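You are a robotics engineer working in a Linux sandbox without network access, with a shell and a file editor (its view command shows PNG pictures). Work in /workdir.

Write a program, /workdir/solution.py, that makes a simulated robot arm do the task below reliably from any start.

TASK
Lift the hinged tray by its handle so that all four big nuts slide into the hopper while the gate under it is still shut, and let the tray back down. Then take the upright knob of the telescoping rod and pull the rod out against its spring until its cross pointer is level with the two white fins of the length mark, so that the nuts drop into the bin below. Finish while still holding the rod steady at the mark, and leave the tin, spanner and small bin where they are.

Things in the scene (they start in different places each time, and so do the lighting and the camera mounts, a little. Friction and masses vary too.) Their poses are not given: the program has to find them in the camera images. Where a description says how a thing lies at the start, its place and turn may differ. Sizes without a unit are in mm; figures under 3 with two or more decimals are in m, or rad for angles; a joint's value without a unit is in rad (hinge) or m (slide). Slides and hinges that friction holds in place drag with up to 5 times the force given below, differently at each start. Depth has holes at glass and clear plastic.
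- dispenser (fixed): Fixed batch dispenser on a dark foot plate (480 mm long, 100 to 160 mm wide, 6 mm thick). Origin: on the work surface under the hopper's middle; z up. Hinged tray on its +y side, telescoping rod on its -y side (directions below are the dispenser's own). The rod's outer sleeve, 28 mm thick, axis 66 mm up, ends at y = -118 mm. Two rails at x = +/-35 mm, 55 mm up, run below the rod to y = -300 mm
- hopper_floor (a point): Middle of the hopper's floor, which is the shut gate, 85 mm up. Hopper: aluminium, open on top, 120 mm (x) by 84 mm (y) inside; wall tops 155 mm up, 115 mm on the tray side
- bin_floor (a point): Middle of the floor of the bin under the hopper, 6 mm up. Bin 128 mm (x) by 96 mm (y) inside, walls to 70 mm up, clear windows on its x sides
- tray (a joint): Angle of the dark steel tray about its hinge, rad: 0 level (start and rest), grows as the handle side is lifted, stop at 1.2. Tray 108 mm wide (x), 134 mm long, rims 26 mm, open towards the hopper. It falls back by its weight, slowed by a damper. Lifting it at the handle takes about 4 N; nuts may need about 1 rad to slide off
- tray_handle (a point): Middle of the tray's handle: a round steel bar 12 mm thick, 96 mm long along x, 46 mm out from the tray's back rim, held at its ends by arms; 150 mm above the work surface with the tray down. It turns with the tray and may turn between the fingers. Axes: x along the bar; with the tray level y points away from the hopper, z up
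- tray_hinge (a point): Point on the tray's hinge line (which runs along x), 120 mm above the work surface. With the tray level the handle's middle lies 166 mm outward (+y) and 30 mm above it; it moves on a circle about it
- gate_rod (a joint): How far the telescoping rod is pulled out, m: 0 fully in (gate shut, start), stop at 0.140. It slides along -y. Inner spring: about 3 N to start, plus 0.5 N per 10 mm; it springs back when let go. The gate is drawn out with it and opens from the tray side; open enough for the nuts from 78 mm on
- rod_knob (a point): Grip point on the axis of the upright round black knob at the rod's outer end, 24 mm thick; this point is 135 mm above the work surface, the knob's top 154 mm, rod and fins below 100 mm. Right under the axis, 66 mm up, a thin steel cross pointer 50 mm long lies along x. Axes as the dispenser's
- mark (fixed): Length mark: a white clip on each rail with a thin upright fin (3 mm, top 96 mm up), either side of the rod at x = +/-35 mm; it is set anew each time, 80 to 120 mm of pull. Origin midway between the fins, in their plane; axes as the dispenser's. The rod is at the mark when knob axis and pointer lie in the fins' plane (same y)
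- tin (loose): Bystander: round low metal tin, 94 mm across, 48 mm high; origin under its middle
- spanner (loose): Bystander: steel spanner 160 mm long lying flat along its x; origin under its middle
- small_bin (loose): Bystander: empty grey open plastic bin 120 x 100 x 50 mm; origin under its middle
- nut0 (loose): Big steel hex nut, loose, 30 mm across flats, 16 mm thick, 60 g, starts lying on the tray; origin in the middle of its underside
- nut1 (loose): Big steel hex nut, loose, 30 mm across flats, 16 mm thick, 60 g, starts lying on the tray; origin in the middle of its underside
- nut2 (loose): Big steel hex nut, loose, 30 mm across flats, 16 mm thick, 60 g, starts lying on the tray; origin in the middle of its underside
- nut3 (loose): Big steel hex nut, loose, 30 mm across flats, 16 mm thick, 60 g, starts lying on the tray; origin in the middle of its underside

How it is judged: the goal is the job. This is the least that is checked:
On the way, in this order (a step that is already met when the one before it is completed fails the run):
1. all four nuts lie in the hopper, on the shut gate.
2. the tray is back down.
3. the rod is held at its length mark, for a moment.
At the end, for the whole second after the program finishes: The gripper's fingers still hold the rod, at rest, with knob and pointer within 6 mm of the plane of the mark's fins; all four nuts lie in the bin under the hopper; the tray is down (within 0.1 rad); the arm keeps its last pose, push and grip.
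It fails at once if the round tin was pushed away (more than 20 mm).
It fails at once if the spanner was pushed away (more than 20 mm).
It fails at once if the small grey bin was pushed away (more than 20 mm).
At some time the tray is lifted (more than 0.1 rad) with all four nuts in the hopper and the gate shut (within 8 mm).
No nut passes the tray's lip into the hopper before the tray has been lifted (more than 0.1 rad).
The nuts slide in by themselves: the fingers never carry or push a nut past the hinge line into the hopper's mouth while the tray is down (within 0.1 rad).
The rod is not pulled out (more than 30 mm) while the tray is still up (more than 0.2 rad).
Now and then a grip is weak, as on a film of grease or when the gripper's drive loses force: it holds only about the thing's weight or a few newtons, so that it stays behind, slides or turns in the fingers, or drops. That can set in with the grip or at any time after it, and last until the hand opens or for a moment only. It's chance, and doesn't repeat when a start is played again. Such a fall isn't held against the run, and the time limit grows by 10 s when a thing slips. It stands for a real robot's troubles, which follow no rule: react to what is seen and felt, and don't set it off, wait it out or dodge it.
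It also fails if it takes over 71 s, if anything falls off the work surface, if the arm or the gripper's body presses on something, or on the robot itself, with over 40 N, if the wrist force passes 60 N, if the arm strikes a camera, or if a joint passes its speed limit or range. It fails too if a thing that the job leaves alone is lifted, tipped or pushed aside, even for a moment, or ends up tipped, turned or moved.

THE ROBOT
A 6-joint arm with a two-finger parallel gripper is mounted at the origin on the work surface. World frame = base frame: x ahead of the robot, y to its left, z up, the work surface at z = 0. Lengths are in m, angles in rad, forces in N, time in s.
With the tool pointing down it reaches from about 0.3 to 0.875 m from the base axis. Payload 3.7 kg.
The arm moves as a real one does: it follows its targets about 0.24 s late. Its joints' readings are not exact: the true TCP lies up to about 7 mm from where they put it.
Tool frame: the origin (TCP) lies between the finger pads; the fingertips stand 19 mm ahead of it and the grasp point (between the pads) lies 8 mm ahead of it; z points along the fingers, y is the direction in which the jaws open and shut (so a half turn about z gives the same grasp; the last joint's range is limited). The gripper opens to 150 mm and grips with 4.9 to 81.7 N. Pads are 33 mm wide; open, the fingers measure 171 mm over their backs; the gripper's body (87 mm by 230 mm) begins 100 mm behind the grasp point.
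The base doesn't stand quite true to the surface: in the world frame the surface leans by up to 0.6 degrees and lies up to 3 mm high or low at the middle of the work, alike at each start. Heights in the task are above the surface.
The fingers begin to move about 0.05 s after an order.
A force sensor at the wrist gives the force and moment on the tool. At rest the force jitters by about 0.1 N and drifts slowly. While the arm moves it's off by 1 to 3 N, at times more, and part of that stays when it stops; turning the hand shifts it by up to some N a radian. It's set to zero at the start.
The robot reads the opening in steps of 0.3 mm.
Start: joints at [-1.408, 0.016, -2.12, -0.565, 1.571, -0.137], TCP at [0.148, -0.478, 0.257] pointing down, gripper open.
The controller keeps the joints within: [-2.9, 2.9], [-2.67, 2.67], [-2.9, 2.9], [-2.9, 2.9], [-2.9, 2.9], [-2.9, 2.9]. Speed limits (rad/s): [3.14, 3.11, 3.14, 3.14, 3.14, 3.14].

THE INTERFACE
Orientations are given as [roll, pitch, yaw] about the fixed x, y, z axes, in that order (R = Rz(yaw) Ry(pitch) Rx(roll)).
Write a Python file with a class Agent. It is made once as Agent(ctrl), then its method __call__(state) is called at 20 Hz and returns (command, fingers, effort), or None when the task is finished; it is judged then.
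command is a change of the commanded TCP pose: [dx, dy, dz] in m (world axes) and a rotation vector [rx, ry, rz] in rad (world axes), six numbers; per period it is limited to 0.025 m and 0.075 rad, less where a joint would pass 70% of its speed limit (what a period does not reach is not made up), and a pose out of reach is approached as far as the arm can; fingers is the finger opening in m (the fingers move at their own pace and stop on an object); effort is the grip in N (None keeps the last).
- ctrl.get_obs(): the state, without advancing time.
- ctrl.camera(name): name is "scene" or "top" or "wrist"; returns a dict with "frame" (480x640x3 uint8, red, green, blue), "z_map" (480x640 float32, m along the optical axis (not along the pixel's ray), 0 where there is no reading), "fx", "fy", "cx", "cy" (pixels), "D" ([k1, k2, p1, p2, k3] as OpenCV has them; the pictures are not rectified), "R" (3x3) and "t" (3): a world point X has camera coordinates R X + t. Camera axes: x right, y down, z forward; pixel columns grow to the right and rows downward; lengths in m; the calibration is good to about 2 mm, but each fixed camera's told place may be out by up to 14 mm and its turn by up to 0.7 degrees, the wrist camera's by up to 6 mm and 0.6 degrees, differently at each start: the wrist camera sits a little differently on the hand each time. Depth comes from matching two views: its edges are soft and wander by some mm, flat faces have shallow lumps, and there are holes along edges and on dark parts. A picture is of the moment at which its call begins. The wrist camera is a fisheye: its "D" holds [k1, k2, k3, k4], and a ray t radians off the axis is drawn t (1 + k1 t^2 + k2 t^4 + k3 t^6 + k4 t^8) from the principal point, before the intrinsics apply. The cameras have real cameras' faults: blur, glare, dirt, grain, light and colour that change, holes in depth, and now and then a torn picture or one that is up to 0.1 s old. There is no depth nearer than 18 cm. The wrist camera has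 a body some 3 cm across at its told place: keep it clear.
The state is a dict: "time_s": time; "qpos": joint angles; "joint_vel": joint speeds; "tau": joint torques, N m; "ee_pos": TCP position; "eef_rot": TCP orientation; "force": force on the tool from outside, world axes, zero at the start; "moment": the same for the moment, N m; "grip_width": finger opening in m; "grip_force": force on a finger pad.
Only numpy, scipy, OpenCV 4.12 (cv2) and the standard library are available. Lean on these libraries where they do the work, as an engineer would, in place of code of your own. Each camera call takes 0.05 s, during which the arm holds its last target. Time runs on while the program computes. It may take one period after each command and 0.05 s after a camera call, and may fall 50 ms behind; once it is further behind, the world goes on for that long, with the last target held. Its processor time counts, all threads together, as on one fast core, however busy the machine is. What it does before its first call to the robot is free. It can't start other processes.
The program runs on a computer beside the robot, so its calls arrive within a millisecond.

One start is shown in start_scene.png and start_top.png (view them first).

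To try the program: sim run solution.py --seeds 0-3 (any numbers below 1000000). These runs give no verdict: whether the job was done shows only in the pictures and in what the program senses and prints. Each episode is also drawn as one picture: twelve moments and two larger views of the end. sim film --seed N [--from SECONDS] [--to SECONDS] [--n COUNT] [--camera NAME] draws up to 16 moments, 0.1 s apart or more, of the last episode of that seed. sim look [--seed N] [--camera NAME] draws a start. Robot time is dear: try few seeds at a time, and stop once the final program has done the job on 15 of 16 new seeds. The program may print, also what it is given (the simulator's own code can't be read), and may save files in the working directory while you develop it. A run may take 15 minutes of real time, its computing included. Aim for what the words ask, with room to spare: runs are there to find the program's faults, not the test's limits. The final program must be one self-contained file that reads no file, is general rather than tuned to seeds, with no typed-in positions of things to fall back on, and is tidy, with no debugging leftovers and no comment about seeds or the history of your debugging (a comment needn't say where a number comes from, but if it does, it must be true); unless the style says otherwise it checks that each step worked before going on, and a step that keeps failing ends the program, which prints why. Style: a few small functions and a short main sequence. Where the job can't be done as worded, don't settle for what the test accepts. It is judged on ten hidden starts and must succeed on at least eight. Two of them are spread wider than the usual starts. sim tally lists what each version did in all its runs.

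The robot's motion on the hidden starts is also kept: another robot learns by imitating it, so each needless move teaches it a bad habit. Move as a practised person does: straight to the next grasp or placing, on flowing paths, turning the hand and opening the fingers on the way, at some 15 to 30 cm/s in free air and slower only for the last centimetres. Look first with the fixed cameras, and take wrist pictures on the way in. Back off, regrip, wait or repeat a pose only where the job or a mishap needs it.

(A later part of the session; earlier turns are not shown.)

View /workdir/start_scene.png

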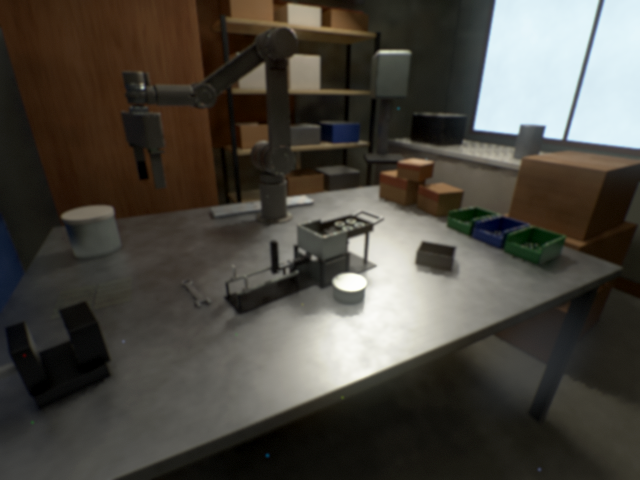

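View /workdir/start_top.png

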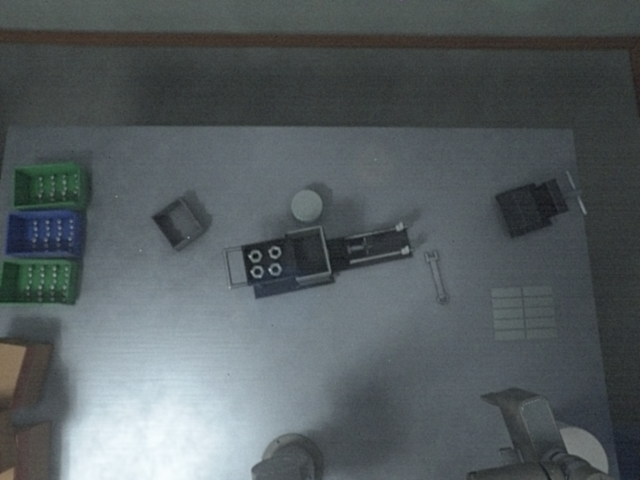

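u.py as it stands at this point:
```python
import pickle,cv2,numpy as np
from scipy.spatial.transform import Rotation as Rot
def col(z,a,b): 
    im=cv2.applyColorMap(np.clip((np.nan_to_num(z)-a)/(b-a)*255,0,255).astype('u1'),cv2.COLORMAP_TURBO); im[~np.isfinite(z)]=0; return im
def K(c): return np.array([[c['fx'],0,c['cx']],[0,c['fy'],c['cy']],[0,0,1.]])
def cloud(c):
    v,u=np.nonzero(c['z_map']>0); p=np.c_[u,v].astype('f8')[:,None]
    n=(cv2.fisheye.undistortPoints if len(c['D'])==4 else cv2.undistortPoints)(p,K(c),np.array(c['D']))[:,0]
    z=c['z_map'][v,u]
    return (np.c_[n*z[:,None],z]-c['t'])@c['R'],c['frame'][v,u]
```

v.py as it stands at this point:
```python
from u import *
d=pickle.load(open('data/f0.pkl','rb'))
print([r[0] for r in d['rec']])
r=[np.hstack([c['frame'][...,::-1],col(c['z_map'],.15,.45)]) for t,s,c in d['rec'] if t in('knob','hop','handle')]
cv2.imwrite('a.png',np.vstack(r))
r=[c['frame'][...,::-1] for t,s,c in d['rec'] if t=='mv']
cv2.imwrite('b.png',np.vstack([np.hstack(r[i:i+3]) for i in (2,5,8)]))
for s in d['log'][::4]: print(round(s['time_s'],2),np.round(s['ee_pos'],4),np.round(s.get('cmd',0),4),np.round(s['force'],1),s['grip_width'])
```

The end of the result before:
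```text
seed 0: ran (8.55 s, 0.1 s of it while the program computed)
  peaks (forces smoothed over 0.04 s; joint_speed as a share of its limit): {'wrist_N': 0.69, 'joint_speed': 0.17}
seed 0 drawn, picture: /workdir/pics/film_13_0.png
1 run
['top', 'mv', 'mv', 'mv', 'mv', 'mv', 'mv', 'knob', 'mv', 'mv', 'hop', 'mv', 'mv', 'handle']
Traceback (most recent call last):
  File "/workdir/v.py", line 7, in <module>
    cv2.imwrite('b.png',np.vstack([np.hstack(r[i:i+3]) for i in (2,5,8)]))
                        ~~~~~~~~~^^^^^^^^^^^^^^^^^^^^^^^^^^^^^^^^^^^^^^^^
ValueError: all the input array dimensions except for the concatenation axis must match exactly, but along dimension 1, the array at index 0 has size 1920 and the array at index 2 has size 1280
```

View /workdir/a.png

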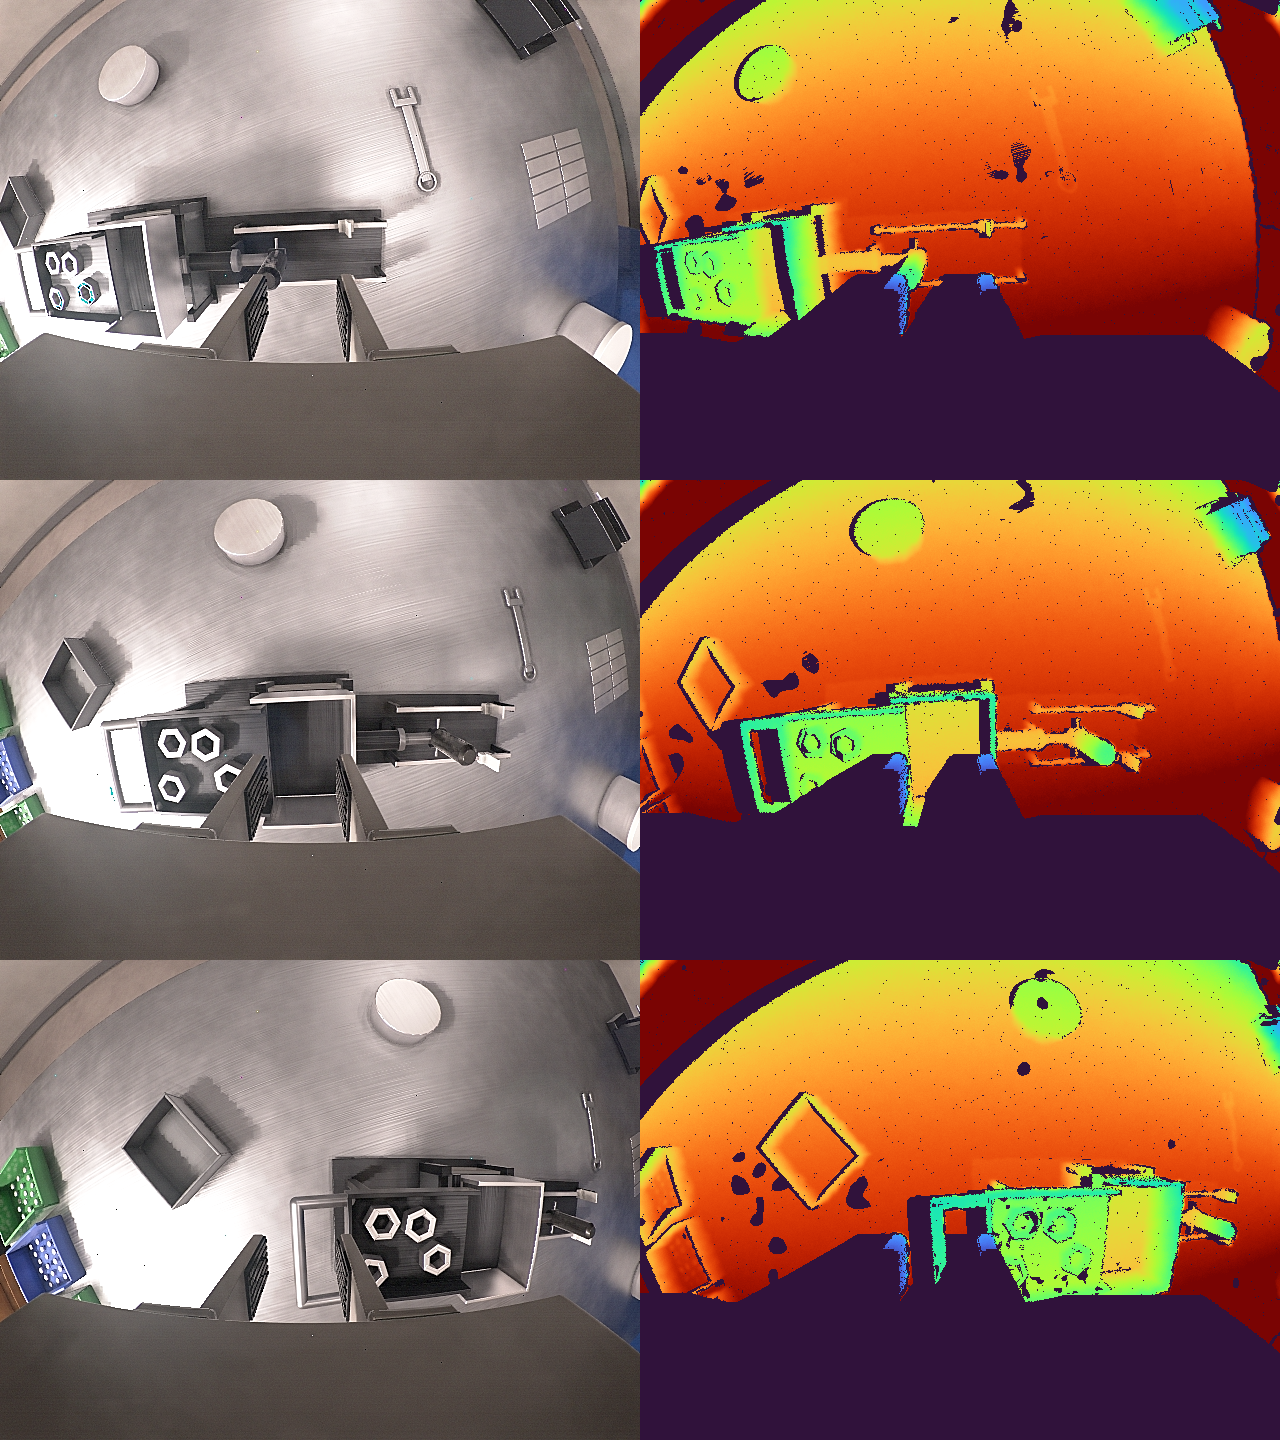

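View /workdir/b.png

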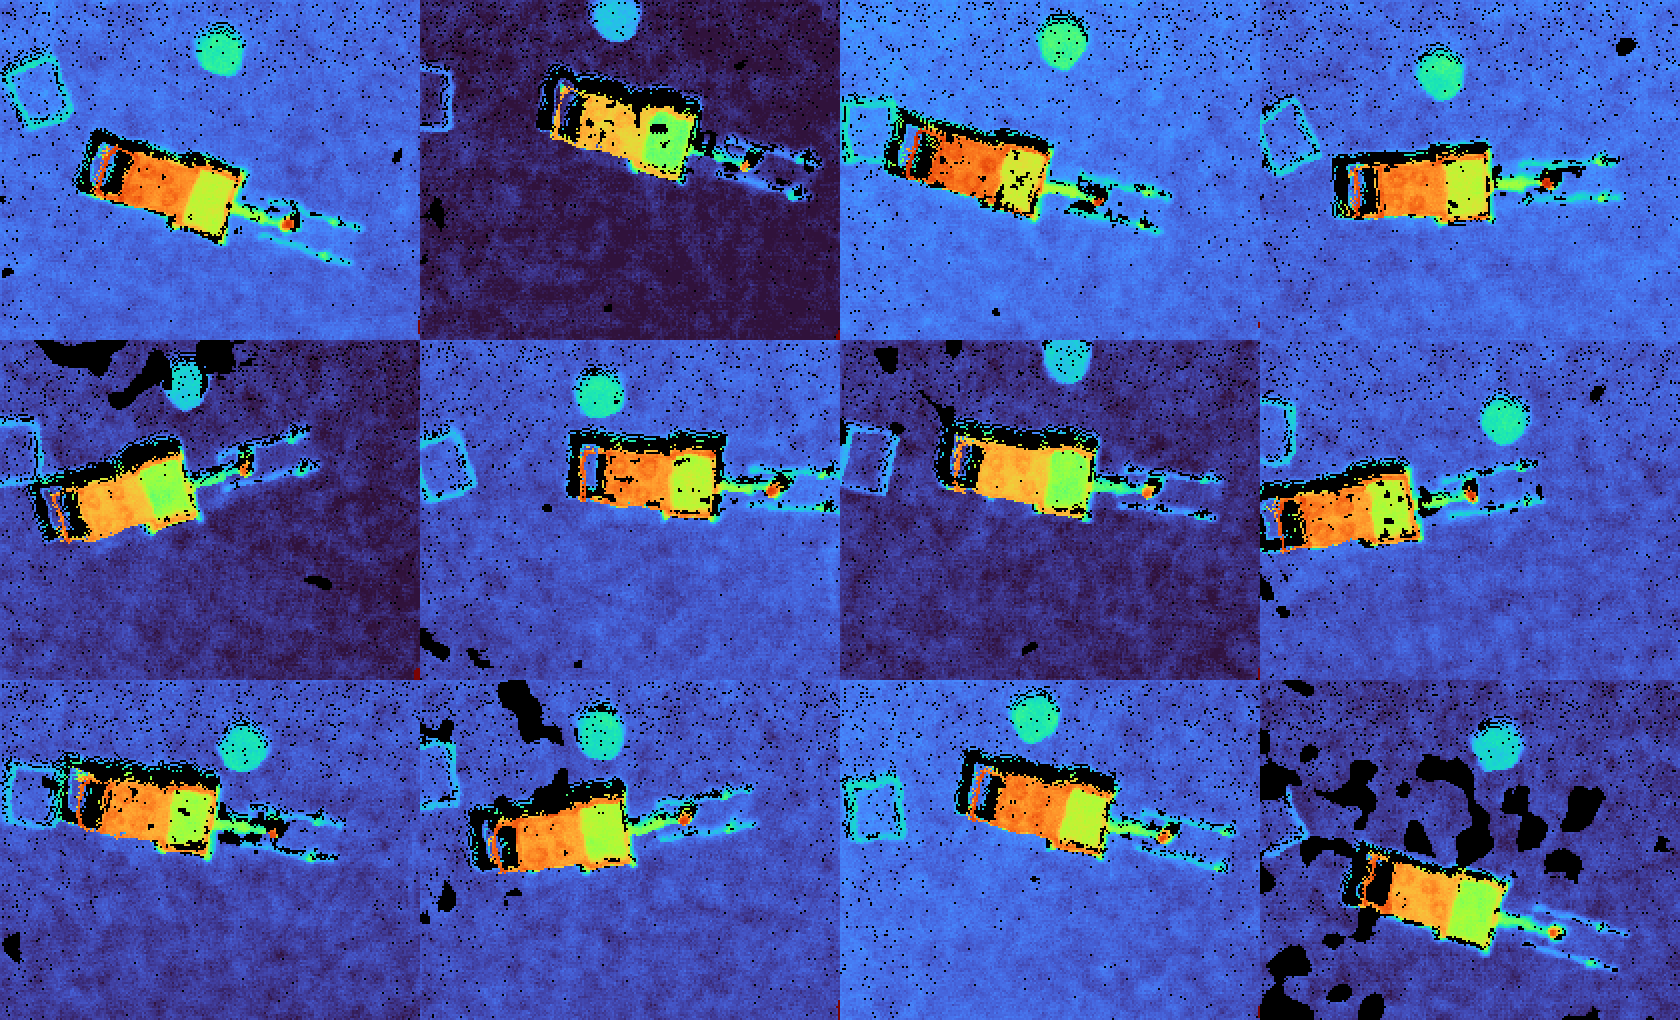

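```bash
cd /workdir; cat >> u.py <<'E'
def proj(c,P):
    X=P@c['R'].T+c['t']; r=np.hypot(X[...,0],X[...,1]); t=np.arctan2(r,X[...,2]); k=c['D']
    d=t*(1+k[0]*t**2+k[1]*t**4+k[2]*t**6+k[3]*t**8)/np.maximum(r,1e-9)
    return np.stack([c['fx']*X[...,0]*d+c['cx'],c['fy']*X[...,1]*d+c['cy']],-1)
def grid(im,s,y0=.25,x0=.09):
    for y in range(-320,250,20):
        j=int((y0-y/1000)/s); cv2.line(im,(j,0),(j,8),(0,255,0)); 
        if y%40==0: cv2.putText(im,str(y),(j-12,20),0,.4,(0,255,0))
    for x in range(-80,81,20):
        i=int((x0-x/1000)/s); cv2.line(im,(0,i),(8,i),(0,255,0)); cv2.putText(im,str(x),(10,i+4),0,.4,(0,255,0))
    return im
E
cat > v.py <<'E'
from u import *
d=pickle.load(open('data/f0.pkl','rb'))
r=[c['frame'][...,::-1] for t,s,c in d['rec'] if t=='mv']
cv2.imwrite('b.png',np.vstack([np.hstack(r[i:i+3]) for i in (4,7)]))
for s in d['log'][::4]: print(round(s['time_s'],2),np.round(s['ee_pos'],4),np.round(s.get('cmd',0),4),np.round(s['force'],1),s['grip_width'])
x,y,a=d['pose']; D=Rot.from_euler('z',a); out=[]
for t,s,c in d['rec']:
  if t in('knob','hop','handle'):
    P,C=cloud(c); Q=D.inv().apply(P-[x,y,0]); m=(abs(Q[:,0])<.09)&(Q[:,1]>-.33)&(Q[:,1]<.25)&(Q[:,2]<.18); Q=Q[m];C=C[m]
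    print(t,np.median(Q[Q[:,2]<.02,2]))
    o=np.argsort(Q[:,2]); sc=.0006
    im=np.zeros((302,970,3),'u1'); H=np.full((302,970),np.nan)
    for di in(0,1):
      for dj in (0,1):
        np.fmax.at(H,(((.09-Q[:,0])/sc).astype(int)+di,((.25-Q[:,1])/sc).astype(int)+dj),Q[:,2])
    sd=np.zeros((302,970,3),'u1'); m=Q[:,2]>0; sd[((.18-Q[m,2])/sc).astype(int),((.25-Q[m,1])/sc).astype(int)]=255
    out.append(np.hstack([grid(col(H,0,.17),sc),grid(sd,sc,x0=.18)]))
cv2.imwrite('a.png',np.vstack(out))
E
python3 v.py
```

View /workdir/a.png

View /workdir/b.png

```text
0.0 [ 0.1476 -0.4772  0.2568] 0 [0. 0. 0.] 0.149894
0.35 [ 0.1477 -0.4771  0.2567] [ 0.1528 -0.4719  0.2561] [-0.1  0.4  0.4] 0.130822
0.55 [ 0.1529 -0.4721  0.2562] [ 0.1674 -0.4573  0.2542] [-0.5  0.  -1.1] 0.09565799999999999
0.8 [ 0.1679 -0.4576  0.2549] [ 0.1894 -0.4352  0.2514] [-1.2  0.  -0.5] 0.05363999999999999
1.0 [ 0.1876 -0.4381  0.2524] [ 0.2172 -0.4072  0.2479] [-0.2  0.1 -0.9] 0.050064
1.25 [ 0.2169 -0.4089  0.2489] [ 0.249  -0.3753  0.2438] [-1.3 -0.   0. ] 0.050064
1.45 [ 0.2455 -0.3805  0.2452] [ 0.283  -0.3411  0.2395] [-1.  -1.7 -0. ] 0.050064
1.7 [ 0.2819 -0.3438  0.2406] [ 0.3175 -0.3065  0.2351] [-1.2 -0.  -0.2] 0.050064
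1.9 [ 0.3131 -0.3128  0.2374] [ 0.3506 -0.2732  0.2309] [-0.6 -0.4  0.1] 0.050064
2.15 [ 0.3488 -0.2764  0.233 ] [ 0.3806 -0.2431  0.227 ] [-2.4  0.6 -0.6] 0.050064
2.35 [ 0.3755 -0.2484  0.2288] [ 0.4057 -0.2178  0.2238] [-1.5  0.1 -0.6] 0.050064
2.6 [ 0.4031 -0.2201  0.2252] [ 0.4242 -0.1992  0.2215] [-2.4 -1.3 -0.2] 0.050064
2.8 [ 0.4205 -0.2034  0.2229] [ 0.4344 -0.1891  0.2202] [-0.8 -0.2 -1.2] 0.050064
3.05 [ 0.4324 -0.1916  0.2211] [ 0.4357 -0.1877  0.22  ] [-1.9 -0.9  0.5] 0.050064
3.25 [ 0.4349 -0.1891  0.2209] [ 0.4357 -0.1877  0.22  ] [-1.9 -0.7  0.1] 0.050064
3.45 [ 0.4355 -0.1886  0.2208] [ 0.4357 -0.1877  0.22  ] [-2.1 -0.6 -0. ] 0.050064
3.7 [ 0.4358 -0.188   0.2208] [ 0.4386 -0.1788  0.22  ] [-2.3 -0.9  0. ] 0.050064
3.9 [ 0.4396 -0.1785  0.2207] [ 0.4494 -0.1456  0.22  ] [-1.8 -1.8 -1. ] 0.050064
4.15 [ 0.4509 -0.1437  0.2205] [ 0.4646 -0.0988  0.22  ] [-1.7 -2.3 -0.5] 0.050064
4.35 [ 0.4633 -0.1048  0.2209] [ 0.4803 -0.0505  0.22  ] [-1.8 -1.7 -1.1] 0.050064
4.6 [ 0.4805 -0.0524  0.2211] [ 0.4925 -0.0128  0.22  ] [-1.2  0.2 -0.1] 0.050064
4.8 [ 0.4909 -0.0202  0.2214] [0.4975 0.0025 0.22  ] [-2.3 -0.7 -0.7] 0.050064
5.0 [ 0.496  -0.0031  0.2209] [0.4975 0.0025 0.22  ] [-1.4 -0.6  0.1] 0.050064
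5.2 [0.4972 0.0006 0.2208] [0.4975 0.0025 0.22  ] [-2.1 -0.9 -0.3] 0.050064
5.45 [0.4975 0.0016 0.2208] [0.4979 0.0036 0.2199] [-2.1 -0.6  0.1] 0.050064
5.65 [0.4985 0.0048 0.2206] [0.5054 0.0267 0.2188] [-2.7 -1.1  0.5] 0.050064
5.9 [0.5078 0.0333 0.219 ] [0.5195 0.0703 0.2166] [-1.7 -2.   1.2] 0.050064
6.1 [0.5192 0.0672 0.2174] [0.5363 0.1218 0.214 ] [-1.6 -0.3  0.8] 0.050064
6.35 [0.5388 0.1248 0.215 ] [0.5514 0.1685 0.2117] [-2.5 -0.3  1.1] 0.050064
6.55 [0.5503 0.1624 0.2128] [0.561  0.198  0.2102] [-3.6 -1.8 -0.5] 0.050064
6.75 [0.559  0.1898 0.2113] [0.5624 0.2022 0.21  ] [-1.7 -0.3  0.2] 0.050064
6.95 [0.5616 0.1989 0.2108] [0.5624 0.2022 0.21  ] [-2.1 -0.3  0.3] 0.050064
7.15 [0.5623 0.2007 0.2109] [0.5624 0.2022 0.21  ] [-2.  -0.3  0.2] 0.050064
knob -0.0010661527951508765
hop -0.0029505707804221744
handle -0.004300836991711836
```

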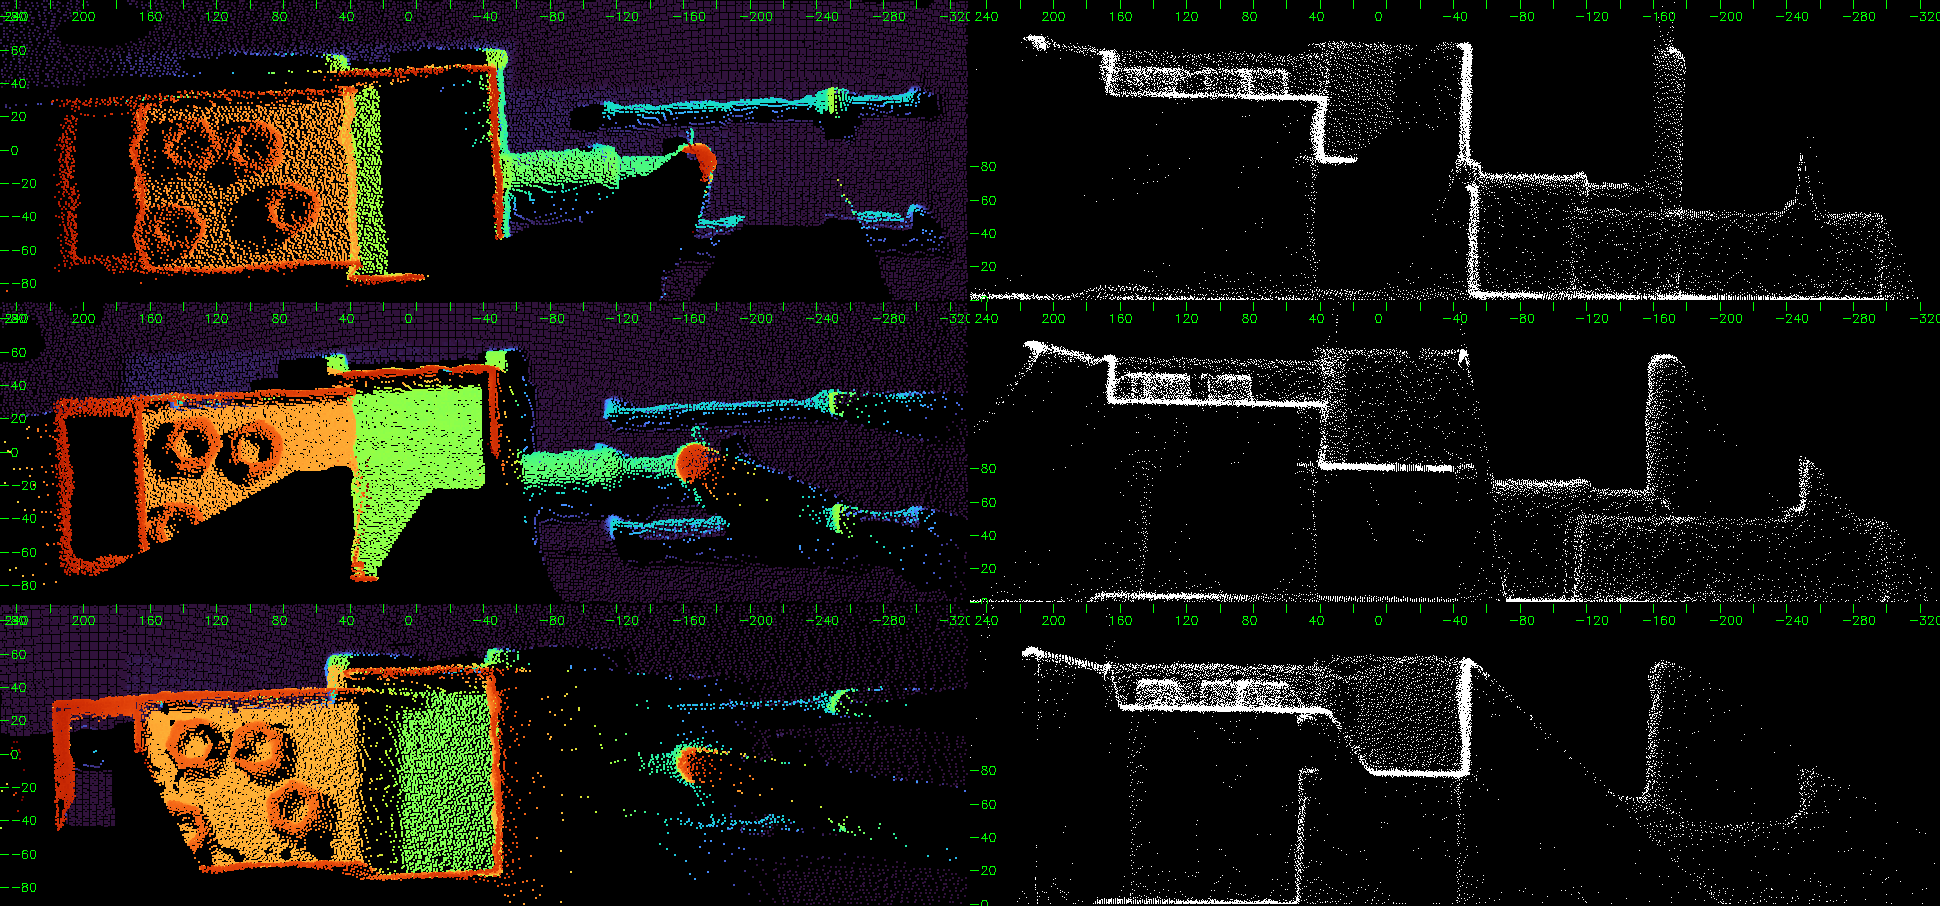

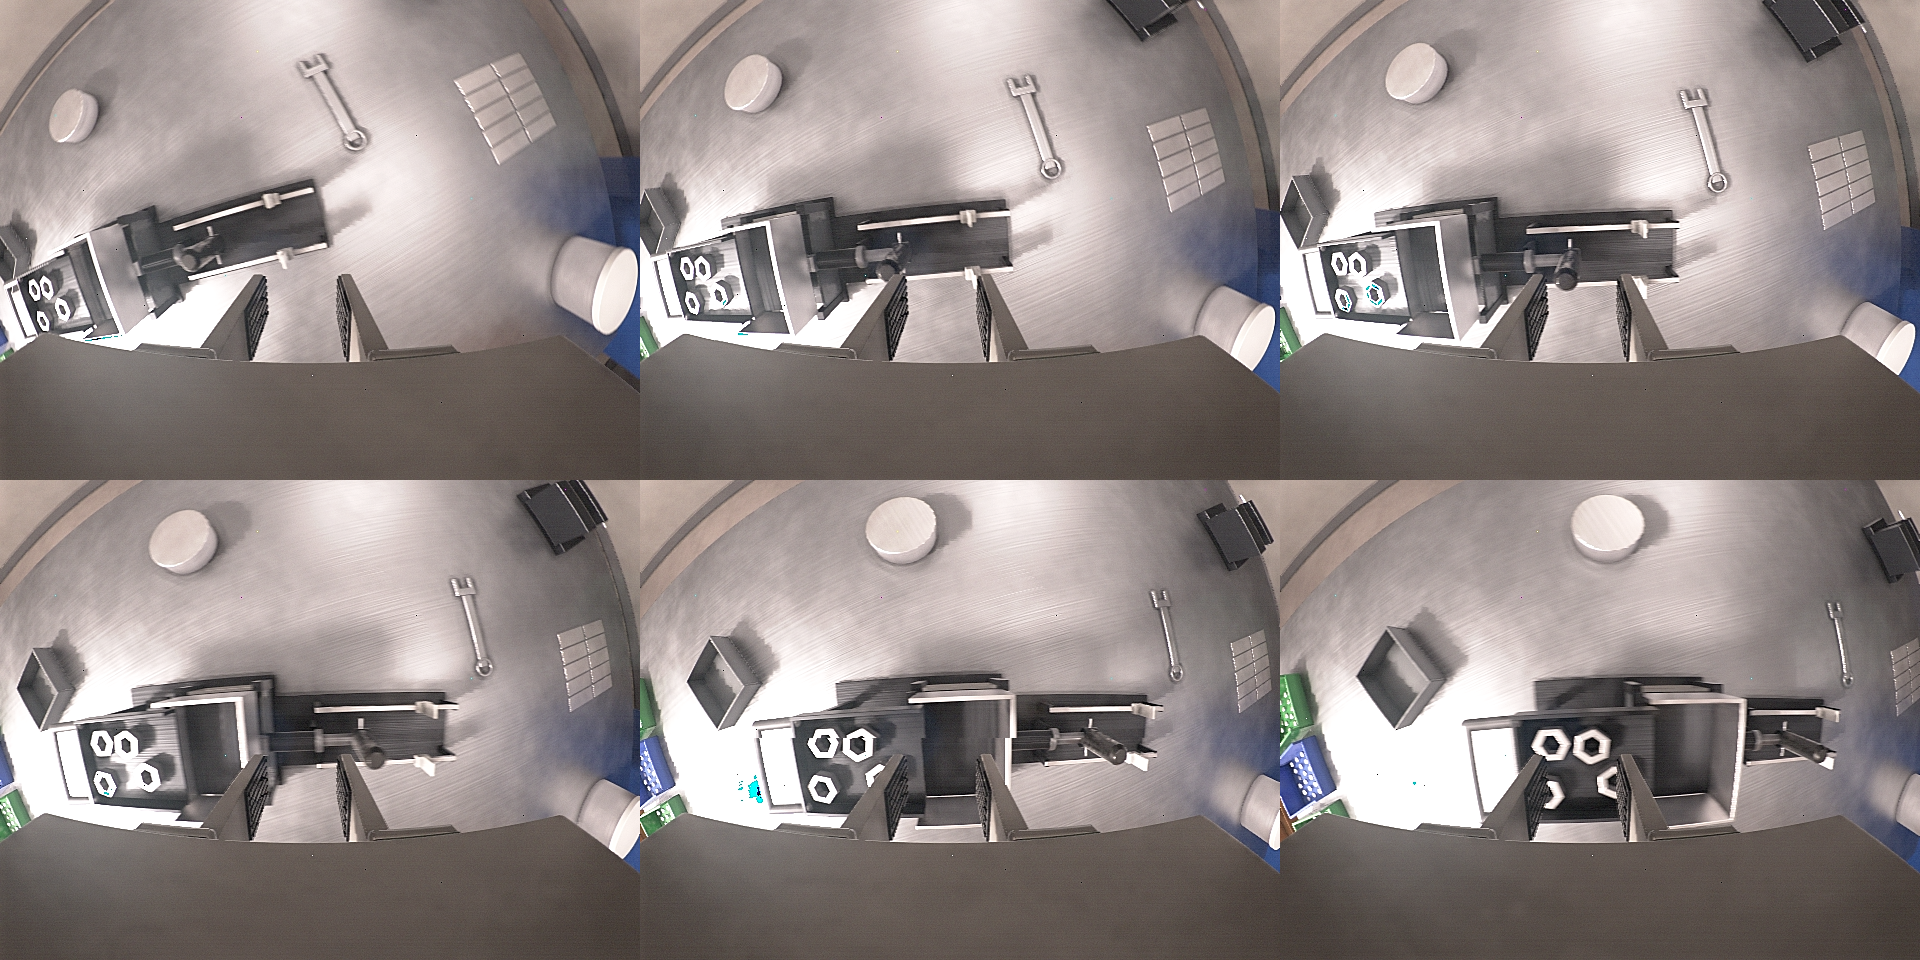

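```bash
cd /workdir; cat > v.py <<'E'
from u import *
out=[];cr=[]
for k in range(12):
    d=pickle.load(open(f'data/g{k}.pkl','rb'))
    Rt=Rot.from_euler('xyz',d['st']['eef_rot']); row=[]
    for w in d['wrist']:
        P,_=cloud(w); Q=Rt.inv().apply(P-d['st']['ee_pos'])*1000
        m=(abs(Q[:,0])<40)&(abs(Q[:,1])<110)&(Q[:,2]<40)&(Q[:,2]>-40); Q=Q[m]
        L=Q[Q[:,1]>0];R=Q[Q[:,1]<0]
        row.append([len(L),len(R),(np.median(L[:,1])+np.median(R[:,1]))/2,np.median(L[:,1])-np.median(R[:,1]),np.percentile(Q[:,0],90),np.percentile(Q[:,2],90)])
    print(k,np.round(row,1).tolist())
    if k<4:
        im=np.zeros((500,900,3),'u1')
        im[(110+Q[:,2]*4).astype(int)+50,(450+Q[:,1]*4).astype(int)]=255
        im[np.clip(380+Q[:,0]*4,0,499).astype(int),(450+Q[:,1]*4).astype(int)]=(0,255,255)
        out.append(im)
    cr.append(cv2.resize(w['frame'][255:375,140:470,::-1],None,fx=1.8,fy=1.8))
cv2.imwrite('a.png',np.vstack([np.hstack(out[:2]),np.hstack(out[2:])]))
cv2.imwrite('b.png',np.vstack([np.hstack(cr[i:i+3]) for i in (0,3,6,9)]))
E
python3 v.py
cat > fitgeo.py <<'E'
from u import *
from scipy.optimize import least_squares
d=pickle.load(open('data/f0.pkl','rb')); x,y,a=d['pose']; D=Rot.from_euler('z',a)
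G=dict(floor=122,rimx=55,rimz=146,back=168,lip=40,hy=214,hz=150,ky=-166,rail=55,railw=4,wall=3,armx=51,rod=9,gate=85)
def box(p,lo,hi):
    lo=np.array(lo,float);hi=np.array(hi,float)
    q=abs(p-(lo+hi)/2)-(hi-lo)/2
    return np.linalg.norm(np.maximum(q,0),axis=1)+np.minimum(q.max(1),0)
def cyl(p,ax,c,r,lo,hi):
    o=[i for i in range(3) if i!=ax]; q=np.c_[np.hypot(p[:,o[0]]-c[0],p[:,o[1]]-c[1])-r,abs(p[:,ax]-(lo+hi)/2)-(hi-lo)/2]
    return np.linalg.norm(np.maximum(q,0),axis=1)+np.minimum(q.max(1),0)
def sdf(p,g):
    p=np.c_[abs(p[:,0]),p[:,1:]]; w=g['wall']
    return np.min([p[:,2],box(p,(-80,-60,-9),(80,175,6)),box(p,(-50,-305,-9),(50,0,6)),
     box(p,(-63,-42-w,75),(63,45,g['gate'])),box(p,(60,-42-w,80),(60+w,45,155)),box(p,(-63,-42-w,80),(63,-42,155)),box(p,(-63,42,80),(63,45,115)),
     box(p,(-55,g['lip'],g['floor']-3),(55,g['back'],g['floor'])),box(p,(g['rimx']-3,g['lip'],118),(g['rimx'],g['back'],g['rimz'])),box(p,(-55,g['back']-3,118),(55,g['back'],g['rimz'])),
     cyl(p,0,(g['hy'],g['hz']),6,-50,50),cyl(p,2,(0,g['ky']),12,70,154),cyl(p,1,(0,66),14,-118,-45),cyl(p,1,(0,66),g['rod'],-166,-45),
     box(p,(35-g['railw'],-300,g['rail']-6),(35+g['railw'],-115,g['rail']))],0)
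fr=[];rng=np.random.default_rng(0)
for t,s,c in d['rec'][5:]:
    P,_=cloud(c); Q=D.inv().apply(P-[x,y,0])*1000; m=(abs(Q[:,0])<110)&(Q[:,1]>-330)&(Q[:,1]<250)&(Q[:,2]<170); Q=Q[m]
    hi=Q[Q[:,2]>30];lo=Q[Q[:,2]<30]
    Q=np.r_[hi[rng.choice(len(hi),5000)],lo[rng.choice(len(lo),800)]]
    T=lambda v,Q=Q:Rot.from_rotvec(v[3:]/200).apply(Q)+v[:3]
    v=np.array([12,3,0,0,0,-5.])
    for fs in (5,1.5): v=least_squares(lambda v:sdf(T(v),G),v,loss='cauchy',f_scale=fs).x
    fr.append([T,v]); print(t,v.round(1),np.median(abs(sdf(T(v),G))))
keys=list(G)
for it in range(3):
    A=np.concatenate([T(v) for T,v in fr])
    r=least_squares(lambda k:sdf(A,dict(zip(keys,k))),np.array(list(G.values()),float),loss='cauchy',f_scale=1.5); G=dict(zip(keys,r.x.round(1).tolist())); print(G)
    for f in fr: f[1]=least_squares(lambda v:sdf(f[0](v),G),f[1],loss='cauchy',f_scale=1.5).x
for f in fr: print(f[1].round(1))
A=np.concatenate([T(v) for T,v in fr]); np.save('A.npy',A)
sc=.3; im=np.zeros((1150,1950,3),'u1'); e=col(sdf(A,G)[:,None],-6,6)[:,0]
m=A[:,2]>30
for dj in(0,1):
  im[np.clip((90-A[m,0])/sc,0,599).astype(int),np.clip((250-A[m,1])/sc+dj,0,1949).astype(int)]=e[m]
  im[np.clip(600+(170-A[:,2])/sc,0,1149).astype(int),np.clip((250-A[:,1])/sc+dj,0,1949).astype(int)]=e
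cv2.imwrite('c.png',grid(im,sc/1000))
E
python3 fitgeo.py
```

View /workdir/a.png

View /workdir/b.png

View /workdir/c.png

```text
0 [[654.0, 877.0, 1.7, 151.0, 13.3, 9.8], [656.0, 908.0, 1.7, 150.6, 13.2, 10.1], [626.0, 906.0, 1.8, 151.1, 13.1, 10.7]]
1 [[672.0, 814.0, 0.2, 150.8, 18.2, 15.4], [650.0, 818.0, 0.3, 150.8, 18.4, 14.0], [618.0, 882.0, 0.2, 150.8, 18.3, 14.8]]
2 [[610.0, 1010.0, 1.4, 151.0, 12.4, 12.6], [610.0, 1005.0, 1.3, 151.0, 12.3, 12.0], [624.0, 1003.0, 1.5, 151.0, 12.5, 12.3]]
3 [[569.0, 700.0, 0.1, 150.4, 17.0, 9.0], [467.0, 743.0, 0.2, 150.4, 17.0, 9.2], [528.0, 508.0, 0.1, 150.6, 17.0, 9.0]]
4 [[421.0, 619.0, -3.8, 151.6, 14.3, 11.3], [436.0, 857.0, -3.8, 151.4, 14.4, 10.9], [387.0, 795.0, -3.9, 151.6, 14.3, 10.0]]
5 [[500.0, 697.0, 1.9, 151.6, 15.8, 8.2], [569.0, 682.0, 1.9, 151.8, 15.9, 7.6], [517.0, 678.0, 2.0, 151.8, 15.9, 8.7]]
6 [[577.0, 810.0, 1.7, 150.3, 21.4, 12.9], [590.0, 708.0, 1.9, 150.3, 21.5, 13.3], [606.0, 747.0, 1.9, 150.1, 21.6, 12.6]]
7 [[521.0, 809.0, -1.6, 150.9, 15.6, 10.5], [483.0, 945.0, -1.5, 150.9, 15.5, 10.3], [499.0, 879.0, -1.5, 150.8, 15.4, 10.0]]
8 [[469.0, 841.0, -1.2, 150.3, 16.2, 9.5], [449.0, 896.0, -1.3, 150.5, 16.0, 10.8], [395.0, 899.0, -1.3, 150.2, 15.9, 9.7]]
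9 [[625.0, 922.0, 3.0, 150.5, 17.4, 9.6], [573.0, 918.0, 3.1, 150.8, 17.2, 9.8], [577.0, 896.0, 2.9, 150.8, 16.9, 9.7]]
10 [[541.0, 727.0, -3.7, 151.1, 13.8, 14.4], [586.0, 899.0, -3.7, 150.9, 13.5, 14.1], [424.0, 799.0, -3.6, 151.2, 13.7, 14.0]]
11 [[651.0, 970.0, 2.3, 150.8, 12.1, 13.1], [636.0, 951.0, 2.3, 150.8, 12.1, 13.4], [608.0, 920.0, 2.2, 151.0, 12.1, 13.1]]
mv [16.1 -1.8 -1.6 -5.3 -1.  -7.7] 1.1669595311094696
mv [14.6  0.2  1.1 -3.8  0.2 -6.6] 1.048268779247433
knob [14.7  0.1  1.5 -3.8  0.  -6.2] 1.0325078512336674
mv [14.3  0.5  1.7 -3.7 -0.1 -6.1] 1.0136604022133113
mv [14.1  0.4  2.9 -3.6 -0.4 -5.7] 1.0311967612561226
hop [14.6  0.2  4.2 -3.6 -0.3 -7.9] 0.8727582888656613
mv [13.5  0.4  4.3 -3.4 -0.4 -6.7] 0.8541004832464196
mv [13.4  1.4  5.3 -3.3 -0.3 -6.3] 0.7756997496253852
handle [12.3  1.1  6.4 -3.  -0.9 -6.5] 0.872064373199315
{'floor': 122.3, 'rimx': 52.8, 'rimz': 147.7, 'back': 171.5, 'lip': 38.6, 'hy': 215.8, 'hz': 149.5, 'ky': -165.9, 'rail': 56.9, 'railw': 3.4, 'wall': 3.2, 'armx': 51.0, 'rod': 7.1, 'gate': 84.9}
{'floor': 122.5, 'rimx': 53.0, 'rimz': 147.9, 'back': 171.9, 'lip': 39.0, 'hy': 216.1, 'hz': 149.6, 'ky': -165.6, 'rail': 57.0, 'railw': 3.0, 'wall': 3.3, 'armx': 51.0, 'rod': 7.2, 'gate': 85.0}
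{'floor': 122.6, 'rimx': 53.1, 'rimz': 148.0, 'back': 172.1, 'lip': 39.4, 'hy': 216.3, 'hz': 149.8, 'ky': -165.4, 'rail': 57.1, 'railw': 2.8, 'wall': 3.3, 'armx': 51.0, 'rod': 7.2, 'gate': 85.1}
[15.7 -1.6 -1.  -5.  -0.4 -8. ]
[15.   0.2  1.5 -3.6  0.6 -7.4]
[14.9  0.2  1.8 -3.7  0.6 -7.3]
[14.8  0.5  2.  -3.5  0.2 -7.2]
[14.3  1.3  3.2 -3.3 -0.  -6.8]
[14.1  1.3  4.4 -3.3 -0.2 -7.4]
[13.6  1.5  4.6 -3.3 -0.2 -7.4]
[13.3  1.8  5.5 -3.1 -0.2 -6.3]
[12.5  2.3  6.7 -2.8 -0.4 -7.3]
```

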